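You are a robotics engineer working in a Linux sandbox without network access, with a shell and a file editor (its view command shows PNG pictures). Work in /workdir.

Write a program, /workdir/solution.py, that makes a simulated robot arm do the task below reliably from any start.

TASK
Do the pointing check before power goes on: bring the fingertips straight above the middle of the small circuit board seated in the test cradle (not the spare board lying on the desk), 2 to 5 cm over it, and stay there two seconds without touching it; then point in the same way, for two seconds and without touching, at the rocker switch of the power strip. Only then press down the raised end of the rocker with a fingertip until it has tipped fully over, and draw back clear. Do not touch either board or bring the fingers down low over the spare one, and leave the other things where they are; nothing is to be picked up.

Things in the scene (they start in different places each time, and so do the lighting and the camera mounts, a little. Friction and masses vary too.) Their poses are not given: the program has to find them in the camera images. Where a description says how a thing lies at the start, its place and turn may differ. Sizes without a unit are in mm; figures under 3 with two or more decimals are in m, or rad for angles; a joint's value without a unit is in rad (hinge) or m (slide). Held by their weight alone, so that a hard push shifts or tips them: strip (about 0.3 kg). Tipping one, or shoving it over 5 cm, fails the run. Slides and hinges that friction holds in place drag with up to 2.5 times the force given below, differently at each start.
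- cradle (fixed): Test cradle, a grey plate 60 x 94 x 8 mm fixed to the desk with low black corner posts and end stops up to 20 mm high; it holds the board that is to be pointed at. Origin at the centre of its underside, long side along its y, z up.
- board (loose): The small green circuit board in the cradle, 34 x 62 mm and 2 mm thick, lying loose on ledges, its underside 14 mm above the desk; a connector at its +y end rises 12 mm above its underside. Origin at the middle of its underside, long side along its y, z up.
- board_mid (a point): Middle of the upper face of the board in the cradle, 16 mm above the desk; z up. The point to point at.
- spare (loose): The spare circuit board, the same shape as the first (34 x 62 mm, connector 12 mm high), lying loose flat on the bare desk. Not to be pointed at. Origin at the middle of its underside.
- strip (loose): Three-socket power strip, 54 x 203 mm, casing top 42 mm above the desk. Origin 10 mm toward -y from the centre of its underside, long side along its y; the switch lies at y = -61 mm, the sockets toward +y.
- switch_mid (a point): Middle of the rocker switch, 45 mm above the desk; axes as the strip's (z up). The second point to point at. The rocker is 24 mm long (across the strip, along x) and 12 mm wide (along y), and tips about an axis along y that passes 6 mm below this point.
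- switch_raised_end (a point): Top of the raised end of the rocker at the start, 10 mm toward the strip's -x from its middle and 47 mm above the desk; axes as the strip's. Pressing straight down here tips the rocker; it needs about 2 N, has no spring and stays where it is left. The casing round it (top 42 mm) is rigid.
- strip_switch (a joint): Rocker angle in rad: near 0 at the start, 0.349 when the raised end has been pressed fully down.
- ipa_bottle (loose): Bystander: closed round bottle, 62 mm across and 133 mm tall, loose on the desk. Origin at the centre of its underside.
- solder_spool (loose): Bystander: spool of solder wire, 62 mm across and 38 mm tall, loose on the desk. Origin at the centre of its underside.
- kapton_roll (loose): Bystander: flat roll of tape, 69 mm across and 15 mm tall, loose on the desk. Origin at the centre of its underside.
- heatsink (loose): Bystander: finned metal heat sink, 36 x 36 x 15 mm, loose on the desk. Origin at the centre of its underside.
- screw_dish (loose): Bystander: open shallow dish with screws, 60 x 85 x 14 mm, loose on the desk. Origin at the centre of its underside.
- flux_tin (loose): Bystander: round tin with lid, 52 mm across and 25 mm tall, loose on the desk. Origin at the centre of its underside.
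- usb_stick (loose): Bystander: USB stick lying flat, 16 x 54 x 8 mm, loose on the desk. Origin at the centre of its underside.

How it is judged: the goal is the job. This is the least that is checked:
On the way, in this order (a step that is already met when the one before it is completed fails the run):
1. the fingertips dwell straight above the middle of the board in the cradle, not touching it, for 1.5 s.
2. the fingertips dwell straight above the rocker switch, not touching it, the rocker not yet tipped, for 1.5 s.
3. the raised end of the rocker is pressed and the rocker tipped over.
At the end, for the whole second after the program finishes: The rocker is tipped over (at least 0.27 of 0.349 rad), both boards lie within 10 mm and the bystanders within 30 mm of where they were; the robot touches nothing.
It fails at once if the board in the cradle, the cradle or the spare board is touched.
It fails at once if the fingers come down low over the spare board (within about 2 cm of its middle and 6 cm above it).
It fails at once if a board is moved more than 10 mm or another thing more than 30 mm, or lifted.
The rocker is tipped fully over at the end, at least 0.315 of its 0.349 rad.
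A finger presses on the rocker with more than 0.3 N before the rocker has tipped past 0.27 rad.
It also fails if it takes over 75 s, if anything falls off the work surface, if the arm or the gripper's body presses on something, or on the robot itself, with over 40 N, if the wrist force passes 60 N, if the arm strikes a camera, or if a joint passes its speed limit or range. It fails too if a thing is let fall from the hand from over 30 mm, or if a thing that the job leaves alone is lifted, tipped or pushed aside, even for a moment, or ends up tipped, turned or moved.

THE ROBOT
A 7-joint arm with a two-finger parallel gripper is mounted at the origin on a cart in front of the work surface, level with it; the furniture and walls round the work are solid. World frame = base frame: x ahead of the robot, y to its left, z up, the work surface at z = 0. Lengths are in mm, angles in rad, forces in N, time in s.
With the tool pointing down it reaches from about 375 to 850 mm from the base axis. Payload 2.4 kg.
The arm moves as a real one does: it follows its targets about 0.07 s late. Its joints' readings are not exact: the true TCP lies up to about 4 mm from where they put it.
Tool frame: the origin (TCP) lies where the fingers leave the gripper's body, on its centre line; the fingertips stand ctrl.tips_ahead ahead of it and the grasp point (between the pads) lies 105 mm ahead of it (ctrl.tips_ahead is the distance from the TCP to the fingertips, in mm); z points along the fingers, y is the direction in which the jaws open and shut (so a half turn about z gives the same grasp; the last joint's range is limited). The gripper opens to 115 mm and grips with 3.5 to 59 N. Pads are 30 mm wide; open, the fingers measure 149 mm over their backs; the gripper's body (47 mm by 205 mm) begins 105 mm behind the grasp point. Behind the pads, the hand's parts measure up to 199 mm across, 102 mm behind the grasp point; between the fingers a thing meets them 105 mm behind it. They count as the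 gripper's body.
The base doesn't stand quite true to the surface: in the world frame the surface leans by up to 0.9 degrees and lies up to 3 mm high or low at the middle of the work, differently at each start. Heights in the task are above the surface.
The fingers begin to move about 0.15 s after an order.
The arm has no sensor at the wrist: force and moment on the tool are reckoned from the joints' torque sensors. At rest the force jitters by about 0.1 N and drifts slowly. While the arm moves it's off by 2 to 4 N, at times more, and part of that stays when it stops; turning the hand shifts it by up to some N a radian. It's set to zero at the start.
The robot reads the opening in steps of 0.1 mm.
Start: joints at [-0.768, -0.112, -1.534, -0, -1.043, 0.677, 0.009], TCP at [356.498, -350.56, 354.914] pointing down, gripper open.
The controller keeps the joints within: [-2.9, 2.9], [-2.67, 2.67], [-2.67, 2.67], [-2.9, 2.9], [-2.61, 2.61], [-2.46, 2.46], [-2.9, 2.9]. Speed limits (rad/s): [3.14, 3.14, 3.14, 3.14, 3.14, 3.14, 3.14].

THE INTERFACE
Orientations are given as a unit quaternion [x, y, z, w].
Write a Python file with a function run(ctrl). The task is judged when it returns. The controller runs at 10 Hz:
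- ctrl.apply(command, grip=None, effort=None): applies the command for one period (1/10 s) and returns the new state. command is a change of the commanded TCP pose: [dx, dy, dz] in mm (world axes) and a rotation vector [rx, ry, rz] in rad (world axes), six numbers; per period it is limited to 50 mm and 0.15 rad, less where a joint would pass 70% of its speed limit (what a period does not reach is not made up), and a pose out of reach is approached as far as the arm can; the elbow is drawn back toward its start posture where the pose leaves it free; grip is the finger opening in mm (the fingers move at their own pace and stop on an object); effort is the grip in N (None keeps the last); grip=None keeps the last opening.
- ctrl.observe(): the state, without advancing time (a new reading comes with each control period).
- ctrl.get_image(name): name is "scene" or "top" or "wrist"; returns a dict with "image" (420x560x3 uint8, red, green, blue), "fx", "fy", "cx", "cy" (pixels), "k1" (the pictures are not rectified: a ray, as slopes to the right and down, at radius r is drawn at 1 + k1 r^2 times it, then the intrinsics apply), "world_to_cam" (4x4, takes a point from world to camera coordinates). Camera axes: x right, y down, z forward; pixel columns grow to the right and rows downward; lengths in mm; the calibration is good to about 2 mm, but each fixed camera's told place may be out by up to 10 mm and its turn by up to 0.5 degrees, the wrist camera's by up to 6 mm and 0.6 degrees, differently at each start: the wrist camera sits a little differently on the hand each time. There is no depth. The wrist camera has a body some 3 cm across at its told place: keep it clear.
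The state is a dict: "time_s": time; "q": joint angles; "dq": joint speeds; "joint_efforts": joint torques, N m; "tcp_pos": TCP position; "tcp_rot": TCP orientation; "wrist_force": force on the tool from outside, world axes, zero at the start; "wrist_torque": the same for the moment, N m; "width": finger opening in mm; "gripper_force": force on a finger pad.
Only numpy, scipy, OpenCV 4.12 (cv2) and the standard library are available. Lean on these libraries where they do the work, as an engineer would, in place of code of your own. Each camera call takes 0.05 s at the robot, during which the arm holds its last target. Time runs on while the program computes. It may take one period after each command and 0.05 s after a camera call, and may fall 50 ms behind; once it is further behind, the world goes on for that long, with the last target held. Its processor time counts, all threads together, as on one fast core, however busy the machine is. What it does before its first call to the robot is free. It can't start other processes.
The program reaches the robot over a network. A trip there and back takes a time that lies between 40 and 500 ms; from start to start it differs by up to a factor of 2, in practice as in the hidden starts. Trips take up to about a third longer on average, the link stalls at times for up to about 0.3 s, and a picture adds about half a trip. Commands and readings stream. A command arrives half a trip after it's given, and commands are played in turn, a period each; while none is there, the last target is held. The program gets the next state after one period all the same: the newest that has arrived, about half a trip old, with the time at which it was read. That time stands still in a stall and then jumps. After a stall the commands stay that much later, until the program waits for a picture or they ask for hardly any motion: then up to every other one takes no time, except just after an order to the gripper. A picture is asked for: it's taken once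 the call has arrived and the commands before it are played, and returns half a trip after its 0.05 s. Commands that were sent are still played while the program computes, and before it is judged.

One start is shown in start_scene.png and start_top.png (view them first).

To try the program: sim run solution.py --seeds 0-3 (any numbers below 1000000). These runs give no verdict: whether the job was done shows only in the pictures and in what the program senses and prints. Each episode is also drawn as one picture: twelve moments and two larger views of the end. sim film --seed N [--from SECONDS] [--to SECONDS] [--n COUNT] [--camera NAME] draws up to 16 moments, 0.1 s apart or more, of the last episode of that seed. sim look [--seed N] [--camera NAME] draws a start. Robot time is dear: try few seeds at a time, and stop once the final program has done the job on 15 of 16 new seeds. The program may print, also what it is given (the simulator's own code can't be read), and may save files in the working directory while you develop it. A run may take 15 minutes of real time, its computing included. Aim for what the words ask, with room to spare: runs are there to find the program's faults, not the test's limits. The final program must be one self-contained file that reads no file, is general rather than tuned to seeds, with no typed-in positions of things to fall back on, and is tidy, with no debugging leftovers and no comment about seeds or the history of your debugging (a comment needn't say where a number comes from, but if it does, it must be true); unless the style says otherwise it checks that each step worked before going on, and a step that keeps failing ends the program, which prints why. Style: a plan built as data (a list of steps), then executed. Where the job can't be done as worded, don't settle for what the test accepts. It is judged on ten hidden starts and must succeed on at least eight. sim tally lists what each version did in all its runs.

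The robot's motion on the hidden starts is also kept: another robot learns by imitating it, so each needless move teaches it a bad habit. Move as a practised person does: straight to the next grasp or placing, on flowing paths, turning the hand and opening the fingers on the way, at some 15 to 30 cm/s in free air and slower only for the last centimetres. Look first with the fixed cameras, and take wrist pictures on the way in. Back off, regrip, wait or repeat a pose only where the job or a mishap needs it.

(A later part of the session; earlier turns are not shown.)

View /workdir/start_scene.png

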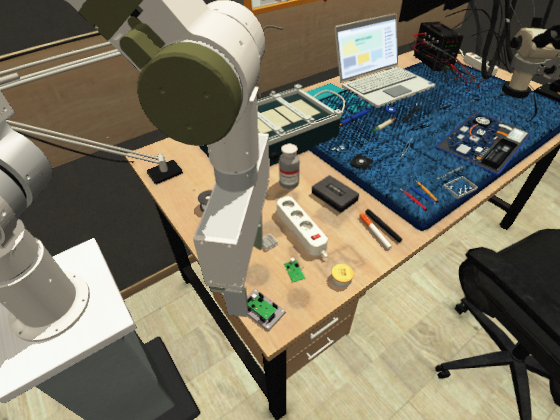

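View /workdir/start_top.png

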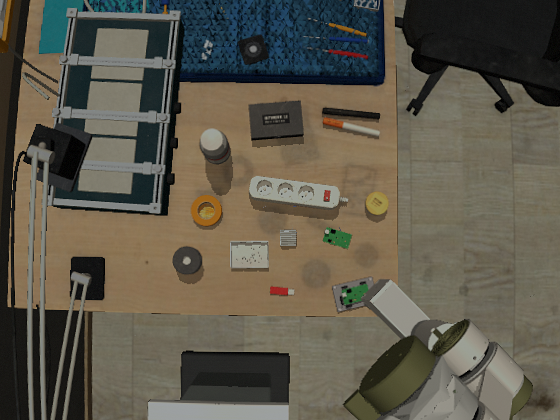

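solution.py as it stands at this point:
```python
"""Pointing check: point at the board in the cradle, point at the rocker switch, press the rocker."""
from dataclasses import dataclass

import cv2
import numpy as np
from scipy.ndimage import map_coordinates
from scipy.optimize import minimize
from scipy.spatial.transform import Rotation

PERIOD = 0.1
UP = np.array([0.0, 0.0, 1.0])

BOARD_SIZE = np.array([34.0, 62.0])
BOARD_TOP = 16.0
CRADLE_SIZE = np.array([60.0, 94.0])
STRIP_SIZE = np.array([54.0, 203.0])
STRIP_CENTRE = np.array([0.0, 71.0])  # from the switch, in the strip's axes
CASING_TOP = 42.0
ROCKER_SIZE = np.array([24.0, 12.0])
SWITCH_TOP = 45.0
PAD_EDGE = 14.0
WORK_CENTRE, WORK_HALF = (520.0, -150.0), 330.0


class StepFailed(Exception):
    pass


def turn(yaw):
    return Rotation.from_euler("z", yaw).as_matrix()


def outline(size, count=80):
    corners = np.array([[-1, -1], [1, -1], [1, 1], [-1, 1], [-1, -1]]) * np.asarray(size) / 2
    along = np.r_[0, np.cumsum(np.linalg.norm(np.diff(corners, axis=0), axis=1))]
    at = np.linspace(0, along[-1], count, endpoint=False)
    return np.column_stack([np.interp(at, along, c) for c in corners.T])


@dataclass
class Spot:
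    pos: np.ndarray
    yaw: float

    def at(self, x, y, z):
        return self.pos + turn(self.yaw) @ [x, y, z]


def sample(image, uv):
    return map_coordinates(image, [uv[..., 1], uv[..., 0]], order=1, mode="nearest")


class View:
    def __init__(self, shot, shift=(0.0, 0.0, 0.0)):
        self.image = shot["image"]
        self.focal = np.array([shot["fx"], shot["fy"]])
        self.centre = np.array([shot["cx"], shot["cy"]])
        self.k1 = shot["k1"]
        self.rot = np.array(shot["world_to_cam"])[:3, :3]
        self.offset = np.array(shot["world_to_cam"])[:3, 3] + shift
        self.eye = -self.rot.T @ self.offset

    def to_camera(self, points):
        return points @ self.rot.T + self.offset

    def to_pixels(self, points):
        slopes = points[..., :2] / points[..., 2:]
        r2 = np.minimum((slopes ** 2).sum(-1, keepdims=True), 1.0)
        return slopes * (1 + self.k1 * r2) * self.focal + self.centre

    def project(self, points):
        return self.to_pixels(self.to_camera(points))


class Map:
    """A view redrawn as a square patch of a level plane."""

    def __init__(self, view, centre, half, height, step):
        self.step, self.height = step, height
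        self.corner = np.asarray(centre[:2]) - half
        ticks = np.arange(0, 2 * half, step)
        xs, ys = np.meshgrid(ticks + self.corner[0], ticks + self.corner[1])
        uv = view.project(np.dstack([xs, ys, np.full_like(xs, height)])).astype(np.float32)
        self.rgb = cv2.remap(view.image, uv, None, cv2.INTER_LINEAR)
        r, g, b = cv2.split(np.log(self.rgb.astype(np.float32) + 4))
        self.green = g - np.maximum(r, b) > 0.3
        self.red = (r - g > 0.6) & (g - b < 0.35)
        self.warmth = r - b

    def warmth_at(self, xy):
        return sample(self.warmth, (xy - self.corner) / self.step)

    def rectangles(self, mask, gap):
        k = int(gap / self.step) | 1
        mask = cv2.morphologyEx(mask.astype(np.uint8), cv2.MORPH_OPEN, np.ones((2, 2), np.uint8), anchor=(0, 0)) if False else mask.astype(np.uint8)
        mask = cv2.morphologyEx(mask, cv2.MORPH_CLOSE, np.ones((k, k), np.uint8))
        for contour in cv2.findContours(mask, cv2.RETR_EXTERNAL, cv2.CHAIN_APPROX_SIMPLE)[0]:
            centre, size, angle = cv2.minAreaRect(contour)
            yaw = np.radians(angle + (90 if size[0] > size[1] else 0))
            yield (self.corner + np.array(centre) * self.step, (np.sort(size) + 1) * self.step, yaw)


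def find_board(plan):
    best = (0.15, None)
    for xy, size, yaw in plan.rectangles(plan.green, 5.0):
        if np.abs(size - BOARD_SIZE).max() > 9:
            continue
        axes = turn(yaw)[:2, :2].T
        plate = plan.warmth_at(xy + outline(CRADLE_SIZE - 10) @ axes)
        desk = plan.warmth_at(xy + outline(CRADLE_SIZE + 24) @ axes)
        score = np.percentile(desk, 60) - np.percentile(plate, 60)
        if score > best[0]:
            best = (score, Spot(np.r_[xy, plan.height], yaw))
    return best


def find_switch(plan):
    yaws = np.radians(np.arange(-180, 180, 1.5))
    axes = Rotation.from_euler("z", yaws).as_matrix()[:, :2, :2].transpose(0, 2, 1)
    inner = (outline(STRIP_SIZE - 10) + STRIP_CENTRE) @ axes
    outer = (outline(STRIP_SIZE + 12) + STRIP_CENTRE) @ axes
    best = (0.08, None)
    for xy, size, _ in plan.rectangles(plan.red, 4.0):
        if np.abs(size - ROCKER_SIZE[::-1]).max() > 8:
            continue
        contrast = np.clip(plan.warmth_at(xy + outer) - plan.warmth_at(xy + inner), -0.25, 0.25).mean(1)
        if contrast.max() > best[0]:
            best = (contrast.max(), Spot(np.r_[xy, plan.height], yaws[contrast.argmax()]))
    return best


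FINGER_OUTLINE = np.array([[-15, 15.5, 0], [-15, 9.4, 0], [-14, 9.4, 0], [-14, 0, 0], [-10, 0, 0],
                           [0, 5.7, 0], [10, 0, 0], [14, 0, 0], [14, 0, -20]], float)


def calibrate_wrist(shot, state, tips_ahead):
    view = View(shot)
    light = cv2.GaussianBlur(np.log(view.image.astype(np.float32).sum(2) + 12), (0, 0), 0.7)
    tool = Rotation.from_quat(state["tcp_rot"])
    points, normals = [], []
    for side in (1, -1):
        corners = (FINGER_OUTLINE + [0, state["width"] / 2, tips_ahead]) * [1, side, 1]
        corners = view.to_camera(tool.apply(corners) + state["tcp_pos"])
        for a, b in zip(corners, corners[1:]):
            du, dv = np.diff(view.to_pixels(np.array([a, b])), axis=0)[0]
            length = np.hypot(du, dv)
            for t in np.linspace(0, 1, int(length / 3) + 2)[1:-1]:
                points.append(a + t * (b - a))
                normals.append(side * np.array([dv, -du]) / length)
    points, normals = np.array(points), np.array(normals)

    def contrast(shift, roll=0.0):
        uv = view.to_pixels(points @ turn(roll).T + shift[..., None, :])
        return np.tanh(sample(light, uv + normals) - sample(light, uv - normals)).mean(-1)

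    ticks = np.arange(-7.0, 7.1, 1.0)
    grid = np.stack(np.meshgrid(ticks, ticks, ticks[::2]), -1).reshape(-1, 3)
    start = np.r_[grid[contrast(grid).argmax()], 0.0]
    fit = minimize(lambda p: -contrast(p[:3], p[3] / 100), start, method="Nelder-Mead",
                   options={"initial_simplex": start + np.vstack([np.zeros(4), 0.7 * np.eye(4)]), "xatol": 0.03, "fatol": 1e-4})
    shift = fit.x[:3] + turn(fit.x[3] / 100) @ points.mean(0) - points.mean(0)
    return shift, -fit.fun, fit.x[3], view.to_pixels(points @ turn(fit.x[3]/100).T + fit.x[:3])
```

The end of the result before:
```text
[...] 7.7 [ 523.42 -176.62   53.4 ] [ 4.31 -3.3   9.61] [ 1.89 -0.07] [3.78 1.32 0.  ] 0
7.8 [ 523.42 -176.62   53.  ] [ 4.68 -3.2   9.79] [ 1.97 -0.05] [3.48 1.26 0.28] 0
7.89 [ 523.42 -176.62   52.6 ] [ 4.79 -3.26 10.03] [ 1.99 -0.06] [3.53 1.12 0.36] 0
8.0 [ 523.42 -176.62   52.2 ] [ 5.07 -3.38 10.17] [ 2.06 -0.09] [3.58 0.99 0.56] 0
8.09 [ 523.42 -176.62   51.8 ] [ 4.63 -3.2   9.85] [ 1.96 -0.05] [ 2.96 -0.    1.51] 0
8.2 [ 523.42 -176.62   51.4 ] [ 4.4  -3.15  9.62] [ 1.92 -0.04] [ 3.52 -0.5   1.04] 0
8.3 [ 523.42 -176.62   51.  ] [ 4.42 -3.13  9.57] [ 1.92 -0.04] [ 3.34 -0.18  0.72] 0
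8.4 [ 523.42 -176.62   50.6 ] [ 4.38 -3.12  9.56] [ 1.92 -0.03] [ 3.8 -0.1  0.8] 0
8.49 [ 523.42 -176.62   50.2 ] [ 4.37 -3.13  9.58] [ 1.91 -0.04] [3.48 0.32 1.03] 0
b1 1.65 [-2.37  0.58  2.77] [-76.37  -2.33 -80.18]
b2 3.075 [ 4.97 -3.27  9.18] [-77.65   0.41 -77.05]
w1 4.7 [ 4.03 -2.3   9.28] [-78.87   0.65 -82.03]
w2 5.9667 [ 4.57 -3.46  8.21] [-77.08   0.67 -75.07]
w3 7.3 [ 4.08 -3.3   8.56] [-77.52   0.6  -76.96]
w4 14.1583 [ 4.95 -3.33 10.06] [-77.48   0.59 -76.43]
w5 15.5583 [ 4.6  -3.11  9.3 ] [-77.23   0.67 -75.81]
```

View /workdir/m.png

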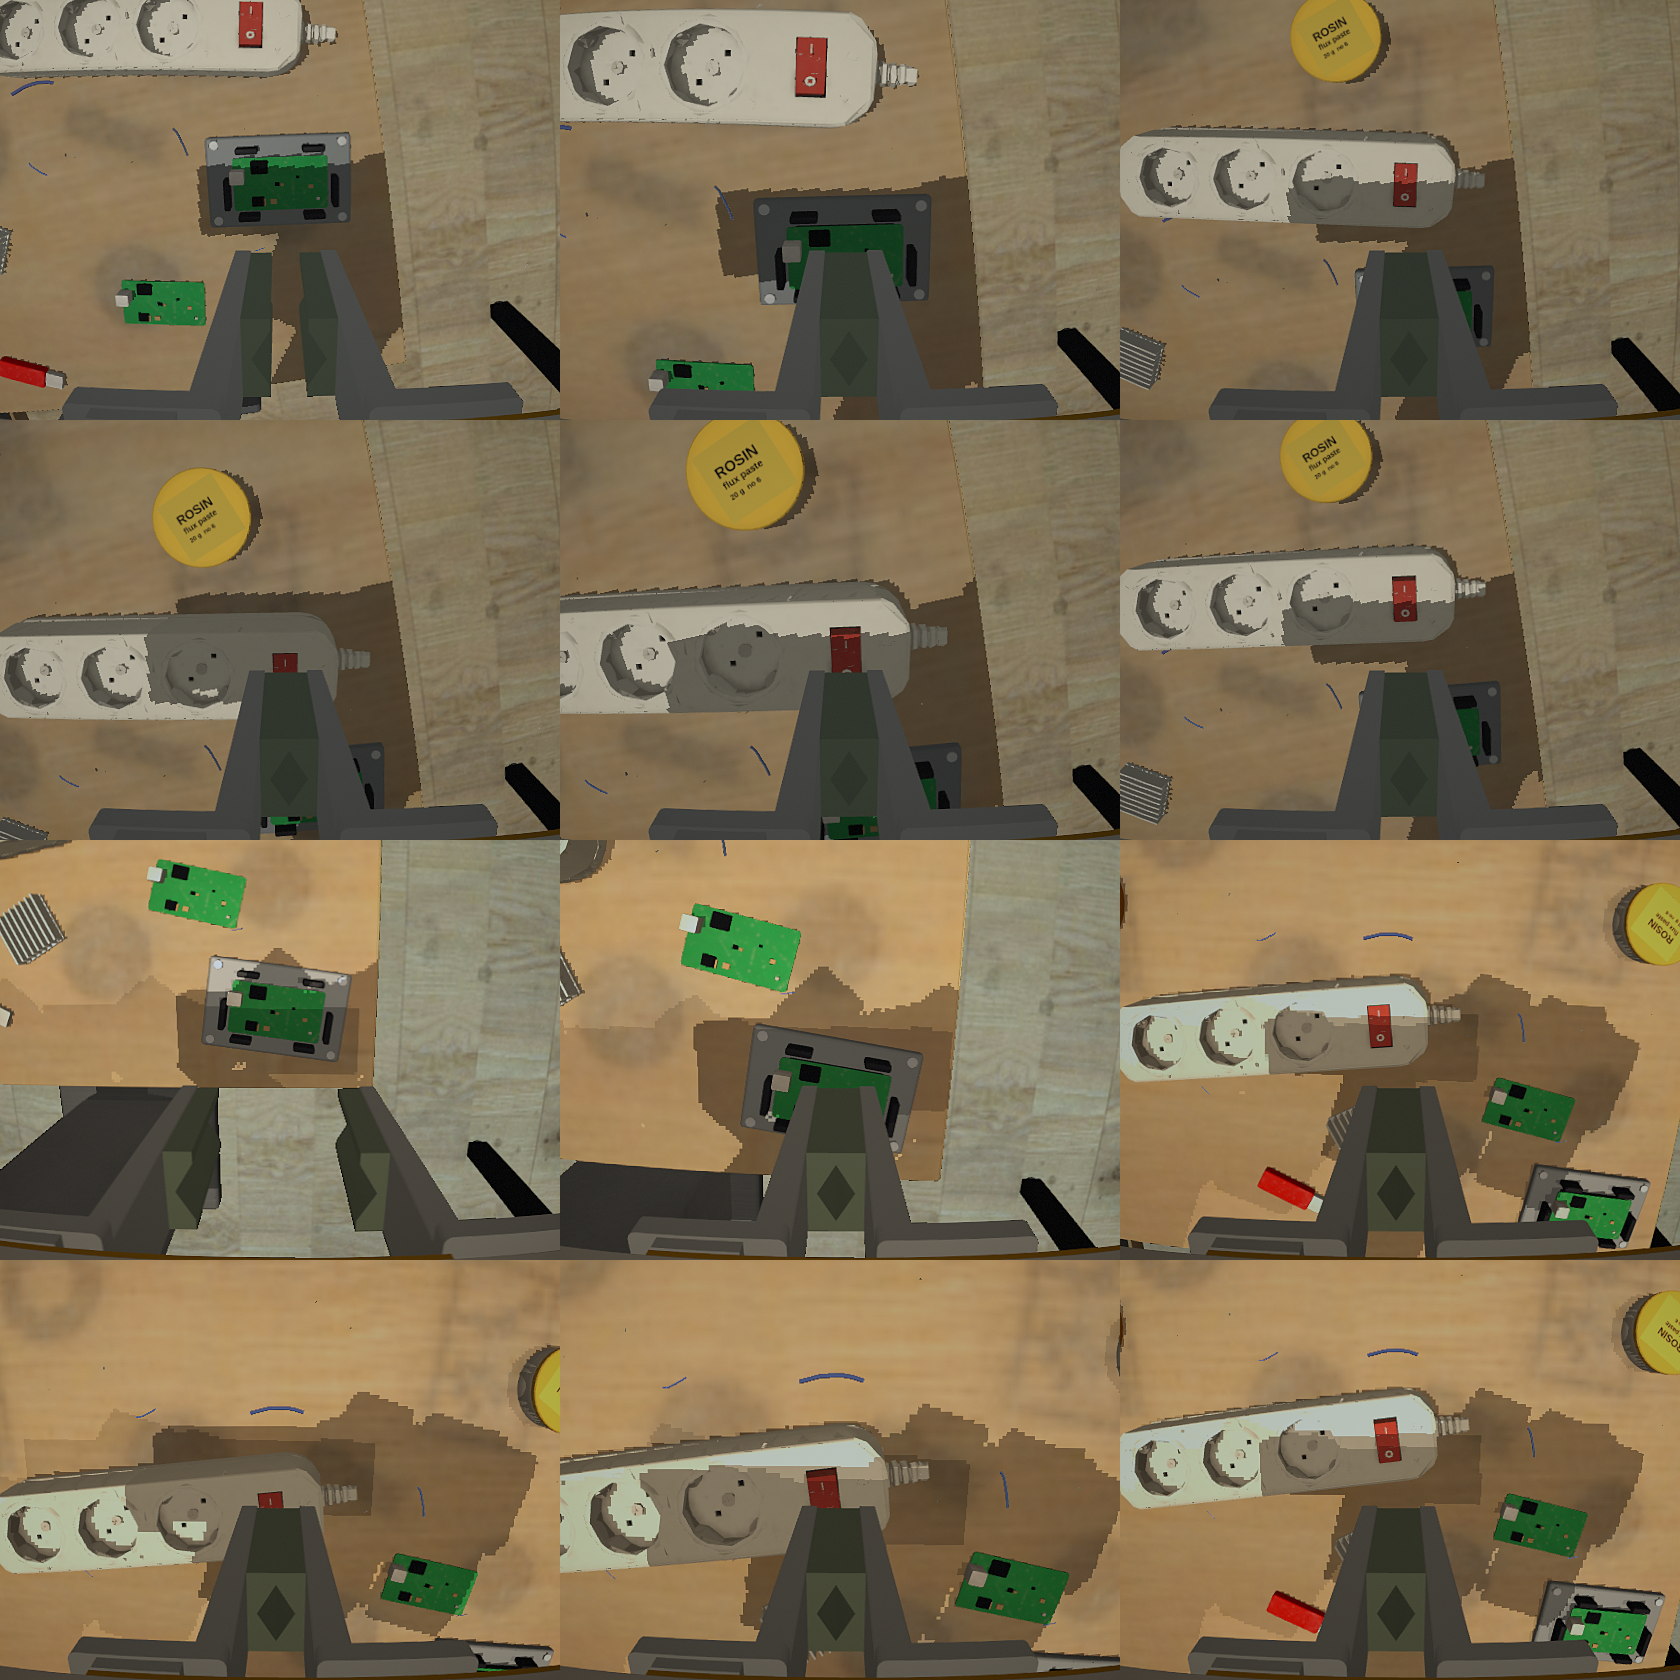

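```bash
cd /workdir; cat > t3.py <<'E'
from solution import *
import pickle,glob
np.set_printoptions(precision=2,suppress=True,linewidth=150)
d=pickle.load(open('d/p0.pkl','rb'));print(View(d['wrist']).eye,View(d['closed']).eye)
rows=[]
for f in sorted(glob.glob('d/q*')):
    D=pickle.load(open(f,'rb'));p,y=D['w']
    rows.append(np.hstack([Map(View(D[k],D['sh']),p,25,42.5,.15).rgb for k in ['w1','w2','w3','w4','w5']]))
    rows.append(np.hstack([Map(View(D[k],D['sh']),p+[0,60,0],83.4,25,.5).rgb for k in ['w1','w2','w3','w4','w5']]))
cv2.imwrite('m.png',cv2.convertScaleAbs(np.vstack(rows)[...,::-1],alpha=1.3))
E
python3 t3.py
```

View /workdir/m.png

```text
[ 412.03 -404.32  427.71] [ 412.03 -404.32  427.71]
```

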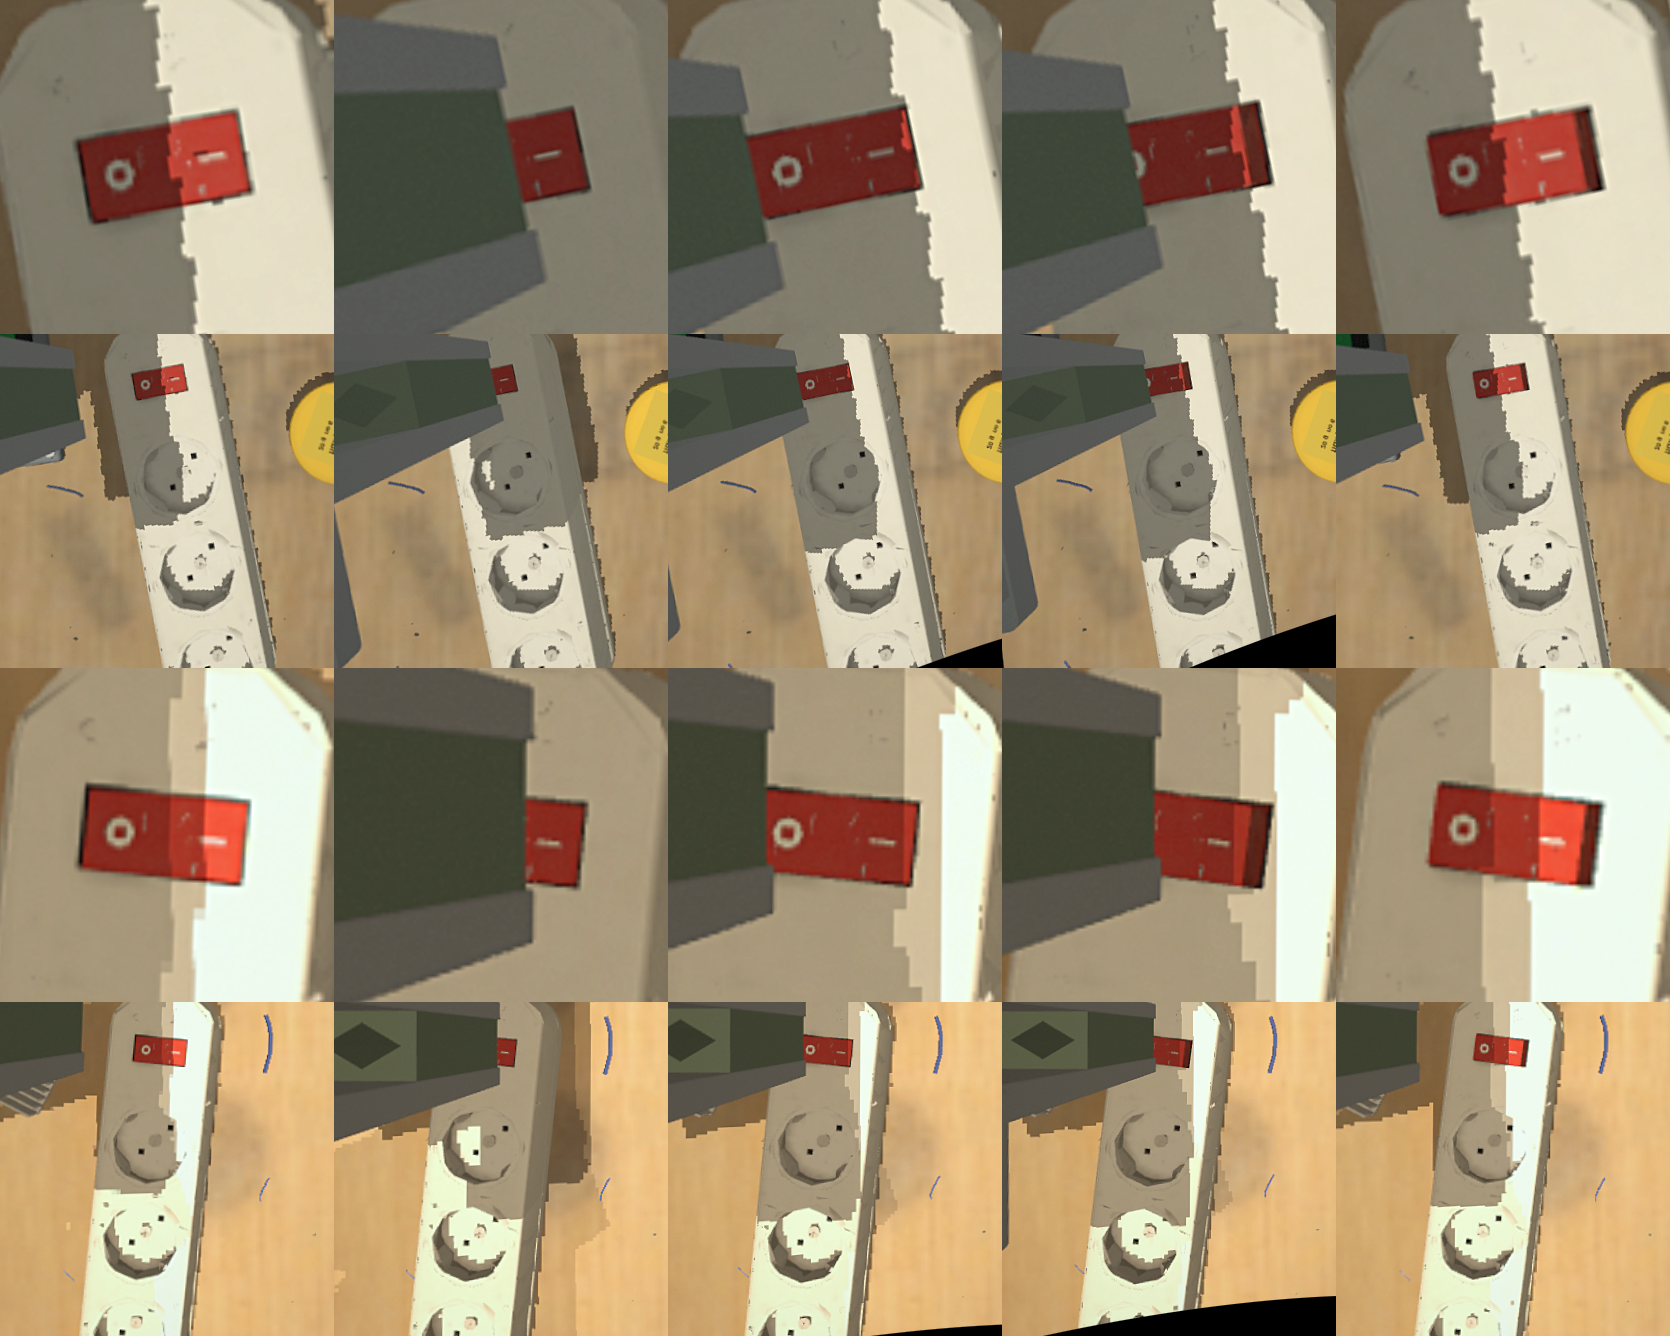

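```bash
cd /workdir; cat > t4.py <<'E'
from solution import *
import pickle,glob
from scipy.optimize import least_squares
np.set_printoptions(precision=2,suppress=True,linewidth=150)
def dots(view):
    g=np.log(view.image.astype(np.float32).mean(2)+10)
    bh=cv2.morphologyEx(g,cv2.MORPH_BLACKHAT,np.ones((11,11),np.uint8))
    n,l,st,c=cv2.connectedComponentsWithStats((bh>0.8).astype(np.uint8))
    return c[(st[:,4]>8)&(st[:,4]<70)&(st[:,2:4].max(1)<11)],bh
for f in sorted(glob.glob('d/q*')):
    D=pickle.load(open(f,'rb'));p,y=D['w'];S=Spot(p,y)
    V={k:View(D[k],D['sh']) for k in ['w1','w2','w3']}
    P=[]
    for sy in (44,88,132):
      for sx,dy in((-7,7),(7,-7)):
        g=S.at(sx,sy+dy,-20); obs=[]
        for k,v in V.items():
            c,_=dots(v);e=np.linalg.norm(c-v.project(g),axis=1)
            if e.min()<16: obs.append((v,c[e.argmin()]))
        if len(obs)>1:
            r=least_squares(lambda X:np.concatenate([v.project(X)-u for v,u in obs]),g); P.append(r.x)
            print(sx,sy,len(obs),turn(-y)@(r.x-p),r.fun)
    # O mark
    obs=[]
    for k in ['w1','w3']:
        v=V[k];m=Map(v,p,25,44,.15);r,g,b=cv2.split(np.log(m.rgb.astype(np.float32)+4));red=np.clip(r-g,0,1)
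        t=np.ones((45,45),np.float32);cv2.circle(t,(22,22),11,0,7,cv2.LINE_AA);t=cv2.GaussianBlur(t,(0,0),2)
        s=cv2.matchTemplate(red,t,cv2.TM_CCOEFF_NORMED);_,q,_,loc=cv2.minMaxLoc(s)
        obs.append((v,v.project(np.r_[m.corner+(np.array(loc)+22)*.15,44])));print(q)
    r=least_squares(lambda X:np.concatenate([v.project(X)-u for v,u in obs]),p);print('O',turn(-y)@(r.x-p),r.fun)
    for k in V:
        for z in (40,42,44):
            m=Map(V[k],p,25,z,.15)
            print(k,z,[(turn(-y)[:2,:2]@(a-p[:2]),b,round((c+np.pi/2-y+np.pi/2)%np.pi-np.pi/2,3)) for a,b,c in m.rectangles(m.red,2) if b[0]>8])
E
python3 t4.py
```

```text
-7 44 3 [ -9.57  53.41 -25.75] [ 0.4   0.13  0.17 -0.21 -0.5   0.09]
7 44 3 [  4.17  39.77 -25.92] [ 0.32 -0.07 -0.02 -0.25 -0.25  0.31]
-7 88 3 [-10.06  99.7  -23.54] [ 0.31  0.19  0.16 -0.26 -0.42  0.09]
7 88 3 [  4.33  85.58 -21.52] [ 0.15  0.22  0.44 -0.17 -0.53 -0.03]
-7 132 3 [-10.36 145.47 -21.11] [ 0.02  0.04  0.28 -0.26 -0.28  0.21]
0.9556554555892944
0.9559839963912964
O [-7.57 -0.62 -3.82] [ 0.41  0.06 -0.34 -0.03]
w1 40 [(array([-0.97, -0.09]), array([12.67, 24.44]), np.float64(0.02))]
w1 42 [(array([-0.58, -0.06]), array([12.58, 24.29]), np.float64(0.019))]
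w1 44 [(array([-0.21, -0.04]), array([12.47, 24.09]), np.float64(0.02))]
w2 40 [(array([ 6.43, -0.19]), array([10.33, 12.45]), np.float64(-1.559))]
w2 42 [(array([ 7.04, -0.17]), array([10.21, 12.36]), np.float64(-1.559))]
w2 44 [(array([ 7.69, -0.16]), array([10.09, 12.24]), np.float64(-1.559))]
w3 40 [(array([-0.76, -0.61]), array([12.61, 24.48]), np.float64(0.017))]
w3 42 [(array([-0.21, -0.6 ]), array([12.5, 24.3]), np.float64(0.017))]
w3 44 [(array([ 0.37, -0.58]), array([12.37, 24.05]), np.float64(0.018))]
-7 44 3 [ -8.2   53.24 -23.26] [-0.29 -0.13  0.3  -0.25 -0.02  0.33]
7 44 3 [  5.42  39.54 -22.79] [-0.2  -0.18  0.27 -0.29 -0.07  0.41]
-7 88 3 [ -7.95  98.91 -22.33] [-0.4  -0.17  0.29 -0.16  0.08  0.28]
7 88 3 [  5.83  85.05 -20.59] [-0.78 -0.2   0.78 -0.27 -0.05  0.38]
-7 132 3 [ -7.95 144.96 -22.41] [-0.61 -0.16  0.48 -0.    0.09  0.11]
1.0
0.9344192743301392
O [ 30.19  -6.87 120.94] [ 1.79 -0.14 -1.19  0.13]
w1 40 [(array([-0.91,  0.27]), array([12.65, 24.38]), np.float64(-0.003))]
w1 42 [(array([-0.58,  0.16]), array([12.52, 24.2 ]), np.float64(-0.004))]
w1 44 [(array([-0.21,  0.04]), array([12.41, 24.04]), np.float64(-0.003))]
w2 40 [(array([6.88, 0.53]), array([ 9.07, 12.64]), np.float64(1.563))]
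w2 42 [(array([7.52, 0.42]), array([ 8.94, 12.55]), np.float64(1.563))]
w2 44 [(array([8.1 , 0.31]), array([ 8.9 , 12.43]), np.float64(1.566))]
w3 40 [(array([-0.12,  0.37]), array([12.69, 23.2 ]), np.float64(-0.005))]
w3 42 [(array([0.46, 0.27]), array([12.55, 22.89]), np.float64(-0.006))]
w3 44 [(array([0.98, 0.16]), array([12.46, 22.71]), np.float64(-0.006))]
```

```bash
cd /workdir; cat > solution.py <<'E'
"""Pointing check: point at the board in the cradle, then at the rocker switch, then press the rocker.

The top camera finds both targets, and a wrist picture on the way in to each one refines it. The wrist
camera is calibrated against the fingertips, so its measurements are relative to the fingers.
Lengths are in mm, angles in rad, forces in N.
"""
from dataclasses import dataclass, field
from typing import Callable

import cv2
import numpy as np
from scipy.interpolate import BPoly
from scipy.ndimage import map_coordinates
from scipy.optimize import least_squares, minimize
from scipy.spatial.transform import Rotation

# The robot
PERIOD = 0.1
START_TCP = np.array([356.498, -350.56, 354.914])  # commands count from here, not from the first reading
PAD_EDGE = 14.0  # from the middle of the fingertips to the pads' edge on the camera's side
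# Silhouette of one open fingertip in the wrist picture: tool axes, from the middle of the pad's end
FINGER_OUTLINE = np.array([[-15, 15.5, 0], [-15, 9.4, 0], [-14, 9.4, 0], [-14, 0, 0], [-10, 0, 0],
                           [0, 5.7, 0], [10, 0, 0], [14, 0, 0], [14, 0, -20]], float)

# The things
SEARCH_CENTRE, SEARCH_HALF = (520.0, -150.0), 330.0  # the patch of desk that is searched
BOARD_SIZE = np.array([34.0, 62.0])
BOARD_TOP = 16.0
CRADLE_SIZE = np.array([60.0, 94.0])
STRIP_SIZE = np.array([54.0, 203.0])
ROCKER_SIZE = np.array([24.0, 12.0])
SWITCH_TOP = 45.0
# Features of the strip, in its own axes, from the middle of the switch
STRIP_CENTRE = np.array([0.0, 71.0])
PIN_HOLES = np.array([[6.9 * side, socket - 6.9 * side, -20.5]
                      for socket in (46.5, 92.4, 138.3) for side in (-1, 1)])
ROCKER_LOW_END = np.array([12.9, 0.0, -2.2])
ROCKER_PIVOT = np.array([0.0, 0.0, -6.0])
ROCKER_TRAVEL = 0.349
RING_FROM_PIVOT, RING_RADIUS = np.array([-6.5, 0.0, 6.0]), 1.65  # the "O" printed on the level rocker

# The job
SPEED, ACCELERATION, TURN_RATE = 290.0, 900.0, 1.2  # peak values in free air, per second
HOVER, DWELL, HOVER_TOLERANCE = 35.0, 2.0, 5.0
TRANSIT_HEIGHT = 125.0
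BUMP_FORCE = 25.0
# The pads' edge meets the rocker here, clear of its middle, and follows the arc of the raised end
PRESS_CONTACT = np.array([-7.0, 0.0, 2.0])
PRESS_SLANT = np.array([-0.45, 0.0, -1.0])  # per mm of descent
PRESS_LEAD, PRESS_STROKE, PRESS_RESERVE = 4.0, 5.5, 7.0  # descent before contact, after it, and spare
PRESS_SPEED, CREEP_SPEED = 16.0, 3.5
STOP_FORCE = 11.0  # more than the stiffest rocker and the force reading's error together
CLEAR_HEIGHT = 65.0


class StepFailed(Exception):
    """A step did not reach its goal; the message says why."""


# ---------------------------------------------------------------- geometry

def turn(yaw):
    return Rotation.from_euler("z", yaw).as_matrix()


def pointing_down(yaw):
    """Tool orientation with the fingers down and the wrist camera on the side that `yaw` points to."""
    return Rotation.from_euler("yz", [np.pi, yaw])


def outline(size, count=80):
    """Points spread evenly round a centred rectangle."""
    corners = np.array([[-1, -1], [1, -1], [1, 1], [-1, 1], [-1, -1]]) * size / 2
    along = np.r_[0, np.cumsum(np.linalg.norm(np.diff(corners, axis=0), axis=1))]
    marks = np.linspace(0, along[-1], count, endpoint=False)
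    return np.column_stack([np.interp(marks, along, axis) for axis in corners.T])


@dataclass
class Spot:
    """A level frame in the world."""
    pos: np.ndarray
    yaw: float = 0.0

    def world(self, points):
        return np.asarray(points) @ turn(self.yaw).T + self.pos

    def local(self, points):
        return (points - self.pos) @ turn(self.yaw)


# ---------------------------------------------------------------- vision

def sample(image, uv):
    return map_coordinates(image, [uv[..., 1], uv[..., 0]], order=1, mode="nearest")


def log_channels(image):
    """Logarithms of red, green and blue: their differences hardly change in shadow."""
    return cv2.split(np.log(image.astype(np.float32) + 4))


class View:
    """A picture with its camera model; `shift` corrects the told mount, in camera axes."""

    def __init__(self, shot, shift=0.0):
        pose = np.asarray(shot["world_to_cam"])
        self.image = shot["image"]
        self.focal = np.array([shot["fx"], shot["fy"]])
        self.centre = np.array([shot["cx"], shot["cy"]])
        self.k1 = shot["k1"]
        self.rotation, self.offset = pose[:3, :3], pose[:3, 3] + shift

    def to_camera(self, points):
        return points @ self.rotation.T + self.offset

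    def to_pixels(self, points):
        slopes = points[..., :2] / points[..., 2:]
        radius2 = np.minimum((slopes ** 2).sum(-1, keepdims=True), 1.0)
        return slopes * (1 + self.k1 * radius2) * self.focal + self.centre

    def project(self, points):
        return self.to_pixels(self.to_camera(points))


class Patch:
    """A view redrawn as a square on the plane of a spot; coordinates are the spot's x and y."""

    def __init__(self, view, spot, half, step):
        self.half, self.step = half, step
        ticks = np.arange(-half, half, step)
        xs, ys = np.meshgrid(ticks, ticks)
        uv = view.project(spot.world(np.dstack([xs, ys, np.zeros_like(xs)])))
        r, g, b = log_channels(cv2.remap(view.image, uv.astype(np.float32), None, cv2.INTER_LINEAR))
        self.green = g - np.maximum(r, b) > 0.3
        self.red = (r - g > 0.6) & (g - b < 0.55)
        self.warmth = r - b  # high on the wooden desk, low on grey and white things

    def warmth_at(self, xy):
        return sample(self.warmth, (xy + self.half) / self.step)

    def blobs(self, mask):
        """Contours of a mask, with gaps of a few mm closed."""
        width = int(4.0 / self.step) | 1
        closed = cv2.morphologyEx(mask.astype(np.uint8), cv2.MORPH_CLOSE, np.ones((width, width), np.uint8))
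        contours, _ = cv2.findContours(closed, cv2.RETR_EXTERNAL, cv2.CHAIN_APPROX_NONE)
        return [(contour[:, 0] * self.step - self.half).astype(np.float32) for contour in contours]

    def rectangles(self, mask, size):
        """Centre, and turn of the short side, of each blob of about the given size."""
        for blob in self.blobs(mask):
            centre, sides, angle = cv2.minAreaRect(blob)
            if np.abs(np.sort(sides) + self.step - np.sort(size)).max() < 8.5:
                yield np.array(centre), np.radians(angle + 90 * (sides[0] > sides[1]))


def calibrate_wrist(shot, state, tips_ahead):
    """The shift of the wrist camera that lays the open fingertips' outline on their edges in the picture."""
    view = View(shot)
    light = cv2.GaussianBlur(np.log(view.image.astype(np.float32).sum(2) + 12), (0, 0), 0.7)
    tool = Rotation.from_quat(state["tcp_rot"])
    points, normals = [], []
    for side in (1, -1):
        corners = (FINGER_OUTLINE + [0, state["width"] / 2, tips_ahead]) * [1, side, 1]
        corners = view.to_camera(tool.apply(corners) + state["tcp_pos"])
        for a, b in zip(corners, corners[1:]):
            du, dv = view.to_pixels(b) - view.to_pixels(a)
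            length = np.hypot(du, dv)
            for point in np.linspace(a, b, int(length / 3) + 2)[1:-1]:
                points.append(point)
                normals.append(side * np.array([dv, -du]) / length)
    points, normals = np.array(points), np.array(normals)
    middle = points.mean(0)

    def contrast(shift, roll_degrees=0.0):
        rolled = (points - middle) @ turn(np.radians(roll_degrees)).T + middle
        uv = view.to_pixels(rolled + shift[..., None, :])
        return np.tanh(sample(light, uv + normals) - sample(light, uv - normals)).mean(-1)

    ticks = np.arange(-9.0, 9.1)
    grid = np.stack(np.meshgrid(ticks, ticks, ticks[::2]), -1).reshape(-1, 3)
    start = np.r_[grid[contrast(grid).argmax()], 0.0]
    simplex = start + np.vstack([np.zeros(4), 0.6 * np.eye(4)])
    fit = minimize(lambda p: -contrast(p[:3], p[3]), start, method="Nelder-Mead",
                   options={"initial_simplex": simplex, "xatol": 0.03})
    if -fit.fun < 0.15:
        raise StepFailed("the fingertips cannot be made out in the wrist picture")
    return fit.x[:3]


def find_board(views, centre, half, step):
    """The green board that has the grey cradle plate round it, from the first view that shows it."""
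    plane = Spot(np.r_[centre[:2], BOARD_TOP])
    for view in views:
        patch = Patch(view, plane, half, step)
        found = []
        for xy, yaw in patch.rectangles(patch.green, BOARD_SIZE):
            axes = turn(yaw)[:2, :2].T
            plate = patch.warmth_at(xy + outline(CRADLE_SIZE - 10) @ axes)
            desk = patch.warmth_at(xy + outline(CRADLE_SIZE + 24) @ axes)
            found.append((np.percentile(desk, 65) - np.percentile(plate, 60), *xy))
        contrast, x, y = max(found, default=(0, 0, 0))
        if contrast > 0.15:
            return plane.world([x, y, 0])
    raise StepFailed("no board in a cradle is to be seen")


def find_switch(view, centre, half, step):
    """The red rocker that has the strip's white casing round it, with the strip's turn."""
    plane = Spot(np.r_[centre[:2], SWITCH_TOP])
    patch = Patch(view, plane, half, step)
    yaws = np.radians(np.arange(-180, 180, 1.5))
    axes = turn(-yaws)[:, :2, :2]
    casing = (outline(STRIP_SIZE - 10) + STRIP_CENTRE) @ axes
    desk = (outline(STRIP_SIZE + 12) + STRIP_CENTRE) @ axes
    found = []
    for xy, _ in patch.rectangles(patch.red, ROCKER_SIZE):
        contrasts = np.clip(patch.warmth_at(xy + desk) - patch.warmth_at(xy + casing), -0.25, 0.25).mean(1)
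        found.append((contrasts.max(), yaws[contrasts.argmax()], *xy))
    contrast, yaw, x, y = max(found, default=(0, 0, 0, 0))
    if contrast < 0.08:
        raise StepFailed("no power strip with a red rocker is to be seen")
    return Spot(plane.world([x, y, 0]), yaw)


def match_pin_holes(view, switch):
    """The sockets' pin holes that show in a wrist view, and their pixels."""
    light = np.log(view.image.astype(np.float32).mean(2) + 10)
    dark = cv2.morphologyEx(light, cv2.MORPH_BLACKHAT, np.ones((11, 11), np.uint8)) > 0.8
    _, _, stats, centres = cv2.connectedComponentsWithStats(dark.astype(np.uint8))
    sides = stats[:, [cv2.CC_STAT_WIDTH, cv2.CC_STAT_HEIGHT]]
    dots = centres[(stats[:, cv2.CC_STAT_AREA] > 10) & (sides.min(1) > 3) & (sides.max(1) < 11)]
    distances = np.linalg.norm(view.project(switch.world(PIN_HOLES))[:, None] - dots, axis=2)
    seen = distances.min(1, initial=np.inf) < 15
    if seen.sum() < 3:
        raise StepFailed("the strip's sockets cannot be made out")
    return PIN_HOLES[seen], dots[distances[seen].argmin(1)]


def rocker_low_end(view, switch):
    """Pixel of the middle of the untipped rocker's low end, which the fingers never hide."""
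    patch = Patch(view, switch, 22.0, 0.2)
    blob = max(patch.blobs(patch.red), key=cv2.contourArea, default=None)
    if blob is None or abs(np.ptp(blob[:, 1]) - ROCKER_SIZE[1]) > 3:
        raise StepFailed("the rocker cannot be made out")
    end = blob[blob[:, 0] > blob[:, 0].max() - 4]
    y = (end[:, 1].min() + end[:, 1].max()) / 2
    x = np.median(end[np.abs(end[:, 1] - y) < 4, 0])
    return view.project(switch.world([x, y, 0]))


def fit_switch(view, guess, untipped=True):
    """Place, height and turn of the switch from the strip's landmarks in one wrist view."""
    points, pixels = match_pin_holes(view, guess)
    if untipped:
        points = np.vstack([points, ROCKER_LOW_END])
        pixels = np.vstack([pixels, rocker_low_end(view, guess)])

    def errors(p):
        return (view.project(Spot(p[:3], p[3]).world(points)) - pixels).ravel()

    fit = least_squares(errors, np.r_[guess.pos, guess.yaw], loss="soft_l1", f_scale=0.5, x_scale="jac")
    misses = np.linalg.norm(fit.fun.reshape(-1, 2), axis=1)
    if np.median(misses) > 1.5 or abs(fit.x[2] - SWITCH_TOP) > 13:
        raise StepFailed("the strip's landmarks do not fit its shape")
    return Spot(fit.x[:3], fit.x[3])


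def rocker_angle(view, switch):
    """The rocker angle that puts its printed ring where the view shows it; good to about 0.05 rad."""
    r, g, _ = log_channels(view.image)
    redness = cv2.GaussianBlur(r - g, (0, 0), 0.7)
    around = np.linspace(0, 2 * np.pi, 24, endpoint=False)
    ring = RING_FROM_PIVOT + RING_RADIUS * np.column_stack([np.cos(around), np.sin(around), 0 * around])
    angles = np.arange(-0.2, 0.6, 0.01)
    tilts = Rotation.from_euler("y", ROCKER_TRAVEL / 2 - angles).as_matrix()
    rings = ring @ tilts.transpose(0, 2, 1) + ROCKER_PIVOT
    scores = [sample(redness, view.project(switch.world(rings + [0, y, 0]))).mean(1)
              for y in np.linspace(-1.2, 1.2, 13)]
    return angles[np.min(scores, axis=0).argmin()]


# ---------------------------------------------------------------- motion

class Arm:
    """Moves the fingertips, pointing down; `tips` and `yaw` are the commanded pose."""

    def __init__(self, ctrl):
        self.ctrl = ctrl
        self.state = ctrl.observe()
        ahead = Rotation.from_quat(self.state["tcp_rot"]).apply([-1, 0, 0])
        self.yaw = np.arctan2(ahead[1], ahead[0])
        self.tips = START_TCP - [0, 0, ctrl.tips_ahead]

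    @property
    def time(self):
        return self.state["time_s"]

    @property
    def force(self):
        return self.state["wrist_force"]

    @property
    def read_tips(self):
        reach = Rotation.from_quat(self.state["tcp_rot"]).apply([0, 0, self.ctrl.tips_ahead])
        return self.state["tcp_pos"] + reach

    def picture(self, camera):
        shot = self.ctrl.get_image(camera)
        self.state = self.ctrl.observe()
        return shot

    def send(self, tips, yaw):
        """One period's command, with the jaws shut."""
        self.state = self.ctrl.apply(np.r_[tips - self.tips, 0, 0, yaw - self.yaw], grip=0.0)
        self.tips, self.yaw = tips, yaw

    def hold(self):
        self.send(self.tips, self.yaw)

    def trim(self):
        """At rest: take up any offset between the commanded and the read position."""
        self.tips = self.read_tips

    def glide(self, controls, yaw, speed=SPEED, end_speed=0.0, guarded=True):
        """Follow the Bezier curve through the last control point, turning to `yaw` on the way."""
        curve = BPoly(np.array([self.tips, *controls])[:, None], [0, 1])(np.linspace(0, 1, 60))
        along = np.r_[0, np.cumsum(np.linalg.norm(np.diff(curve, axis=0), axis=1))]
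        length, start_yaw = along[-1], self.yaw
        swing = (yaw - start_yaw + np.pi) % (2 * np.pi) - np.pi
        duration = max(1.5 * length / speed, np.sqrt(6 * length / ACCELERATION), 1.5 * abs(swing) / TURN_RATE)
        count = max(2, int(np.ceil(duration / PERIOD)))
        progress = BPoly.from_derivatives([0, count], [[0, 0], [1, end_speed * PERIOD / max(length, 1.0)]])
        for share in progress(np.arange(1, count + 1)):
            tips = np.array([np.interp(share * length, along, axis) for axis in curve.T])
            self.send(tips, start_yaw + share * swing)
            if guarded and np.linalg.norm(self.force) > BUMP_FORCE:
                raise StepFailed("the hand met something on its way")

    def push(self, descent, speed, slant, force_limit):
        """Descend along `slant`; True as soon as the upward force passes the limit."""
        count = int(np.ceil(descent / (speed * PERIOD)))
        for _ in range(count):
            self.send(self.tips + np.asarray(slant) * descent / count, self.yaw)
            if self.force[2] > force_limit:
                return True
        return False


# ---------------------------------------------------------------- steps

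@dataclass
class Job:
    """What the steps share."""
    arm: Arm
    spots: dict = field(default_factory=dict)
    wrist_shift: np.ndarray = None
    start_angle: float = 0.0

    def wrist_view(self):
        return View(self.arm.picture("wrist"), self.wrist_shift)


def survey(job):
    """Find both targets. The wrist view covers the corner of the desk that the hand hides from above."""
    arm = job.arm
    top, wrist = View(arm.picture("top")), arm.picture("wrist")
    job.wrist_shift = calibrate_wrist(wrist, arm.state, arm.ctrl.tips_ahead)
    switch = find_switch(top, SEARCH_CENTRE, SEARCH_HALF, 1.5)
    board = find_board([top, View(wrist, job.wrist_shift)], SEARCH_CENTRE, SEARCH_HALF, 1.5)
    # The hand takes the turn it needs for the press on its first move, and keeps it.
    job.spots = {"board": Spot(board, switch.yaw), "switch": switch}


def come_in(job, target, height, short_by):
    """Move to a point on the way to the target from which the fingers do not hide it."""
    arm, spot = job.arm, job.spots[target]
    behind = spot.local(arm.tips)[:2]
    goal = spot.world([-short_by, 0.6 * short_by * behind[1] / max(np.linalg.norm(behind), 1.0), height])
    controls = [goal]
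    if arm.tips[2] < TRANSIT_HEIGHT - 30:
        # Rise before crossing the desk, so that the fingers are never low over the spare board.
        controls = [np.r_[arm.tips[:2], TRANSIT_HEIGHT],
                    np.r_[goal[:2] + 0.3 * (arm.tips - goal)[:2], TRANSIT_HEIGHT + 10], goal]
    arm.glide(controls, spot.yaw)


def sight_board(job):
    board = job.spots["board"]
    board.pos = find_board([job.wrist_view()], board.pos, 90.0, 0.6)


def sight_switch(job):
    view = job.wrist_view()
    switch = fit_switch(view, find_switch(view, job.spots["switch"].pos, 200.0, 1.0))
    job.spots["switch"] = switch
    job.start_angle = rocker_angle(view, fit_switch(view, switch, untipped=False))


def remeasure_switch(job):
    job.spots["switch"] = fit_switch(job.wrist_view(), job.spots["switch"])


def point(job, target, meanwhile=None):
    """Bring the fingertips over the target and stay; `meanwhile` may measure it again during the stay."""
    arm = job.arm

    def off_by():
        return np.linalg.norm(arm.read_tips - job.spots[target].world([0, 0, HOVER]))

    spot = job.spots[target]
    drop = max(spot.local(arm.tips)[2] - HOVER, 0.0)
    arm.glide([spot.world([0, 0, HOVER + 0.4 * drop]), spot.world([0, 0, HOVER])], spot.yaw)
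    deadline = arm.time + 1.5
    while off_by() > HOVER_TOLERANCE or arm.state["width"] > 5:
        if arm.time > deadline:
            arm.trim()
            raise StepFailed(f"the shut fingertips did not arrive over the {target}")
        arm.hold()
    arrived = arm.time
    while arm.time < arrived + DWELL:
        arm.hold()
        if meanwhile and arm.time > arrived + DWELL / 3:
            meanwhile(job)
            meanwhile = None
    arm.trim()
    if off_by() > HOVER_TOLERANCE:
        raise StepFailed(f"the fingertips were {off_by():.0f} mm from their place over the {target}")


def press(job):
    """Press the raised end down to its stop, draw back, and look whether the rocker has tipped."""
    arm, switch = job.arm, job.spots["switch"]
    contact = switch.world(PRESS_CONTACT - [PAD_EDGE, 0, 0])
    slant = turn(switch.yaw) @ PRESS_SLANT
    force_limit = arm.force[2] + STOP_FORCE
    try:
        arm.glide([contact - 4 * PRESS_LEAD * slant, contact - PRESS_LEAD * slant], switch.yaw,
                  speed=80.0, end_speed=PRESS_SPEED)
        stopped = (arm.push(PRESS_LEAD + PRESS_STROKE, PRESS_SPEED, slant, force_limit)
                   or arm.push(PRESS_RESERVE, CREEP_SPEED, [0, 0, -1], force_limit))
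    finally:
        arm.glide([arm.tips + [0, 0, CLEAR_HEIGHT]], arm.yaw, guarded=False)
    view = job.wrist_view()
    seen = fit_switch(view, switch, untipped=False)
    tipped = rocker_angle(view, seen) - job.start_angle
    if not stopped or tipped < 0.65 * ROCKER_TRAVEL:
        job.spots["switch"] = seen
        raise StepFailed(f"the rocker tipped by {tipped:.2f} rad, and its stop was {'' if stopped else 'not '}felt")
    print(f"The rocker was pressed to its stop; the picture shows it tipped by about {tipped:.2f} rad.")


@dataclass
class Step:
    name: str
    action: Callable
    arguments: dict = field(default_factory=dict)
    tries: int = 3


PLAN = [
    Step("find the board and the switch", survey),
    Step("come in toward the board", come_in, {"target": "board", "height": 100.0, "short_by": 28.0}, tries=1),
    Step("sight the board", sight_board),
    Step("point at the board", point, {"target": "board"}),
    Step("come in toward the switch", come_in, {"target": "switch", "height": 68.0, "short_by": 28.0}, tries=1),
    Step("sight the switch", sight_switch),
    Step("point at the switch", point, {"target": "switch", "meanwhile": remeasure_switch}),
    Step("press the rocker and draw back", press),
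]


def run(ctrl):
    job = Job(Arm(ctrl))
    for step in PLAN:
        for attempt in range(1, step.tries + 1):
            try:
                step.action(job, **step.arguments)
                break
            except StepFailed as failure:
                print(f"{step.name}, try {attempt} of {step.tries}: {failure}")
        else:
            print(f"Stopped: could not {step.name}.")
            return
    print("Pointing check done.")
E
python3 - <<'E'
import re
s=open('solution.py').read()
a=s.index('def pointing_down'); b=s.index('def outline')
open('solution.py','w').write(s[:a]+s[b:])
E
cat > t5.py <<'E'
from solution import *
import pickle,glob,time
np.set_printoptions(precision=2,suppress=True,linewidth=150)
for f in sorted(glob.glob('d/q*')):
    D=pickle.load(open(f,'rb'));p,y=D['w']
    t=time.time();sh=calibrate_wrist(D['wrist'],D['s'],116.4);print(sh,D['sh'],time.time()-t)
    print(find_board([View(D['top']),View(D['wrist'],sh)],SEARCH_CENTRE,SEARCH_HALF,1.5))
    t=time.time();S=find_switch(View(D['w1'],sh),p,200,1.);print(S,time.time()-t)
    for k in ['w1','w2','w3','w4','w5']:
        v=View(D[k],sh);t=time.time()
        a=fit_switch(v,S,k<'w4');b=fit_switch(v,a,False);pts,px=match_pin_holes(v,a)
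        print(k,a.pos,round(a.yaw,3),b.pos,round(b.yaw,3),round(rocker_angle(v,b),2),round(time.time()-t,3),(v.project(a.world(pts))-px).ravel())
E
python3 t5.py
```

```text
[ 0.98  3.86 -1.63] [ 0.97  3.85 -1.65] 0.17925000190734863
[ 509.44 -327.92   16.  ]
Spot(pos=array([ 600.57, -326.45,   45.  ]), yaw=np.float64(-0.20943951023931956)) 0.07109332084655762
w1 [ 599.3  -326.4    45.18] -0.197 [ 599.74 -326.87   46.31] -0.194 0.02 0.097 [-0.52  0.73 -0.22 -0.23 -0.17  0.18  0.09  0.13  0.41 -0.33]
w2 [ 599.84 -326.7    45.14] -0.193 [ 600.36 -327.24   46.43] -0.191 -0.11 0.087 [-0.51  0.24 -0.16  0.23  0.57 -0.39]
w3 [ 599.67 -326.97   45.01] -0.194 [ 600.28 -327.73   46.65] -0.191 0.01 0.085 [-0.96  1.04 -0.33  0.22 -0.37  0.25  0.21 -0.42  1.   -0.18]
w4 [ 602.73 -328.63   46.51] -0.17 [ 602.73 -328.63   46.51] -0.17 0.59 0.077 [-0.54  1.    0.04 -0.37  0.02  0.43  0.38 -1.17]
w5 [ 602.   -327.61   46.24] -0.174 [ 602.   -327.61   46.24] -0.174 0.23 0.075 [-0.34  0.6   0.43 -0.37 -0.33  0.41 -0.1  -0.42  0.49 -0.08]
[-2.21  2.22 -1.2 ] [-2.2   2.22 -1.21] 0.1945812702178955
[ 405.78 -331.49   16.  ]
Spot(pos=array([ 545.25, -174.33,   45.  ]), yaw=np.float64(0.10471975511965978)) 0.07670235633850098
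w1 [ 543.41 -174.3    41.13] 0.102 [ 543.67 -174.65   42.04] 0.103 0.0 0.098 [-0.45  0.24 -0.11 -0.08 -0.07  0.09  0.28 -0.11]
w2 [ 543.66 -174.21   42.29] 0.103 [ 543.81 -174.55   43.12] 0.101 0.59 0.087 [-0.43  0.19 -0.16 -0.36 -0.17 -0.    0.43  0.03]
w3 [ 543.98 -174.42   42.71] 0.104 [ 544.61 -174.87   43.77] 0.106 0.07 0.089 [ -0.62   0.57  -0.3    0.05  -0.28   0.38   0.06   0.14   5.9  -12.52]
w4 [ 547.22 -174.63   43.52] 0.131 [ 547.22 -174.63   43.52] 0.131 0.12 0.078 [ -0.42   0.61  -0.03  -0.32  -0.15   0.67   7.6  -12.4 ]
w5 [ 546.17 -174.61   42.4 ] 0.12 [ 546.17 -174.61   42.4 ] 0.12 0.25 0.076 [-0.58  0.64  0.2  -0.26 -0.16  0.07  0.25 -0.43  0.12  0.11]
```

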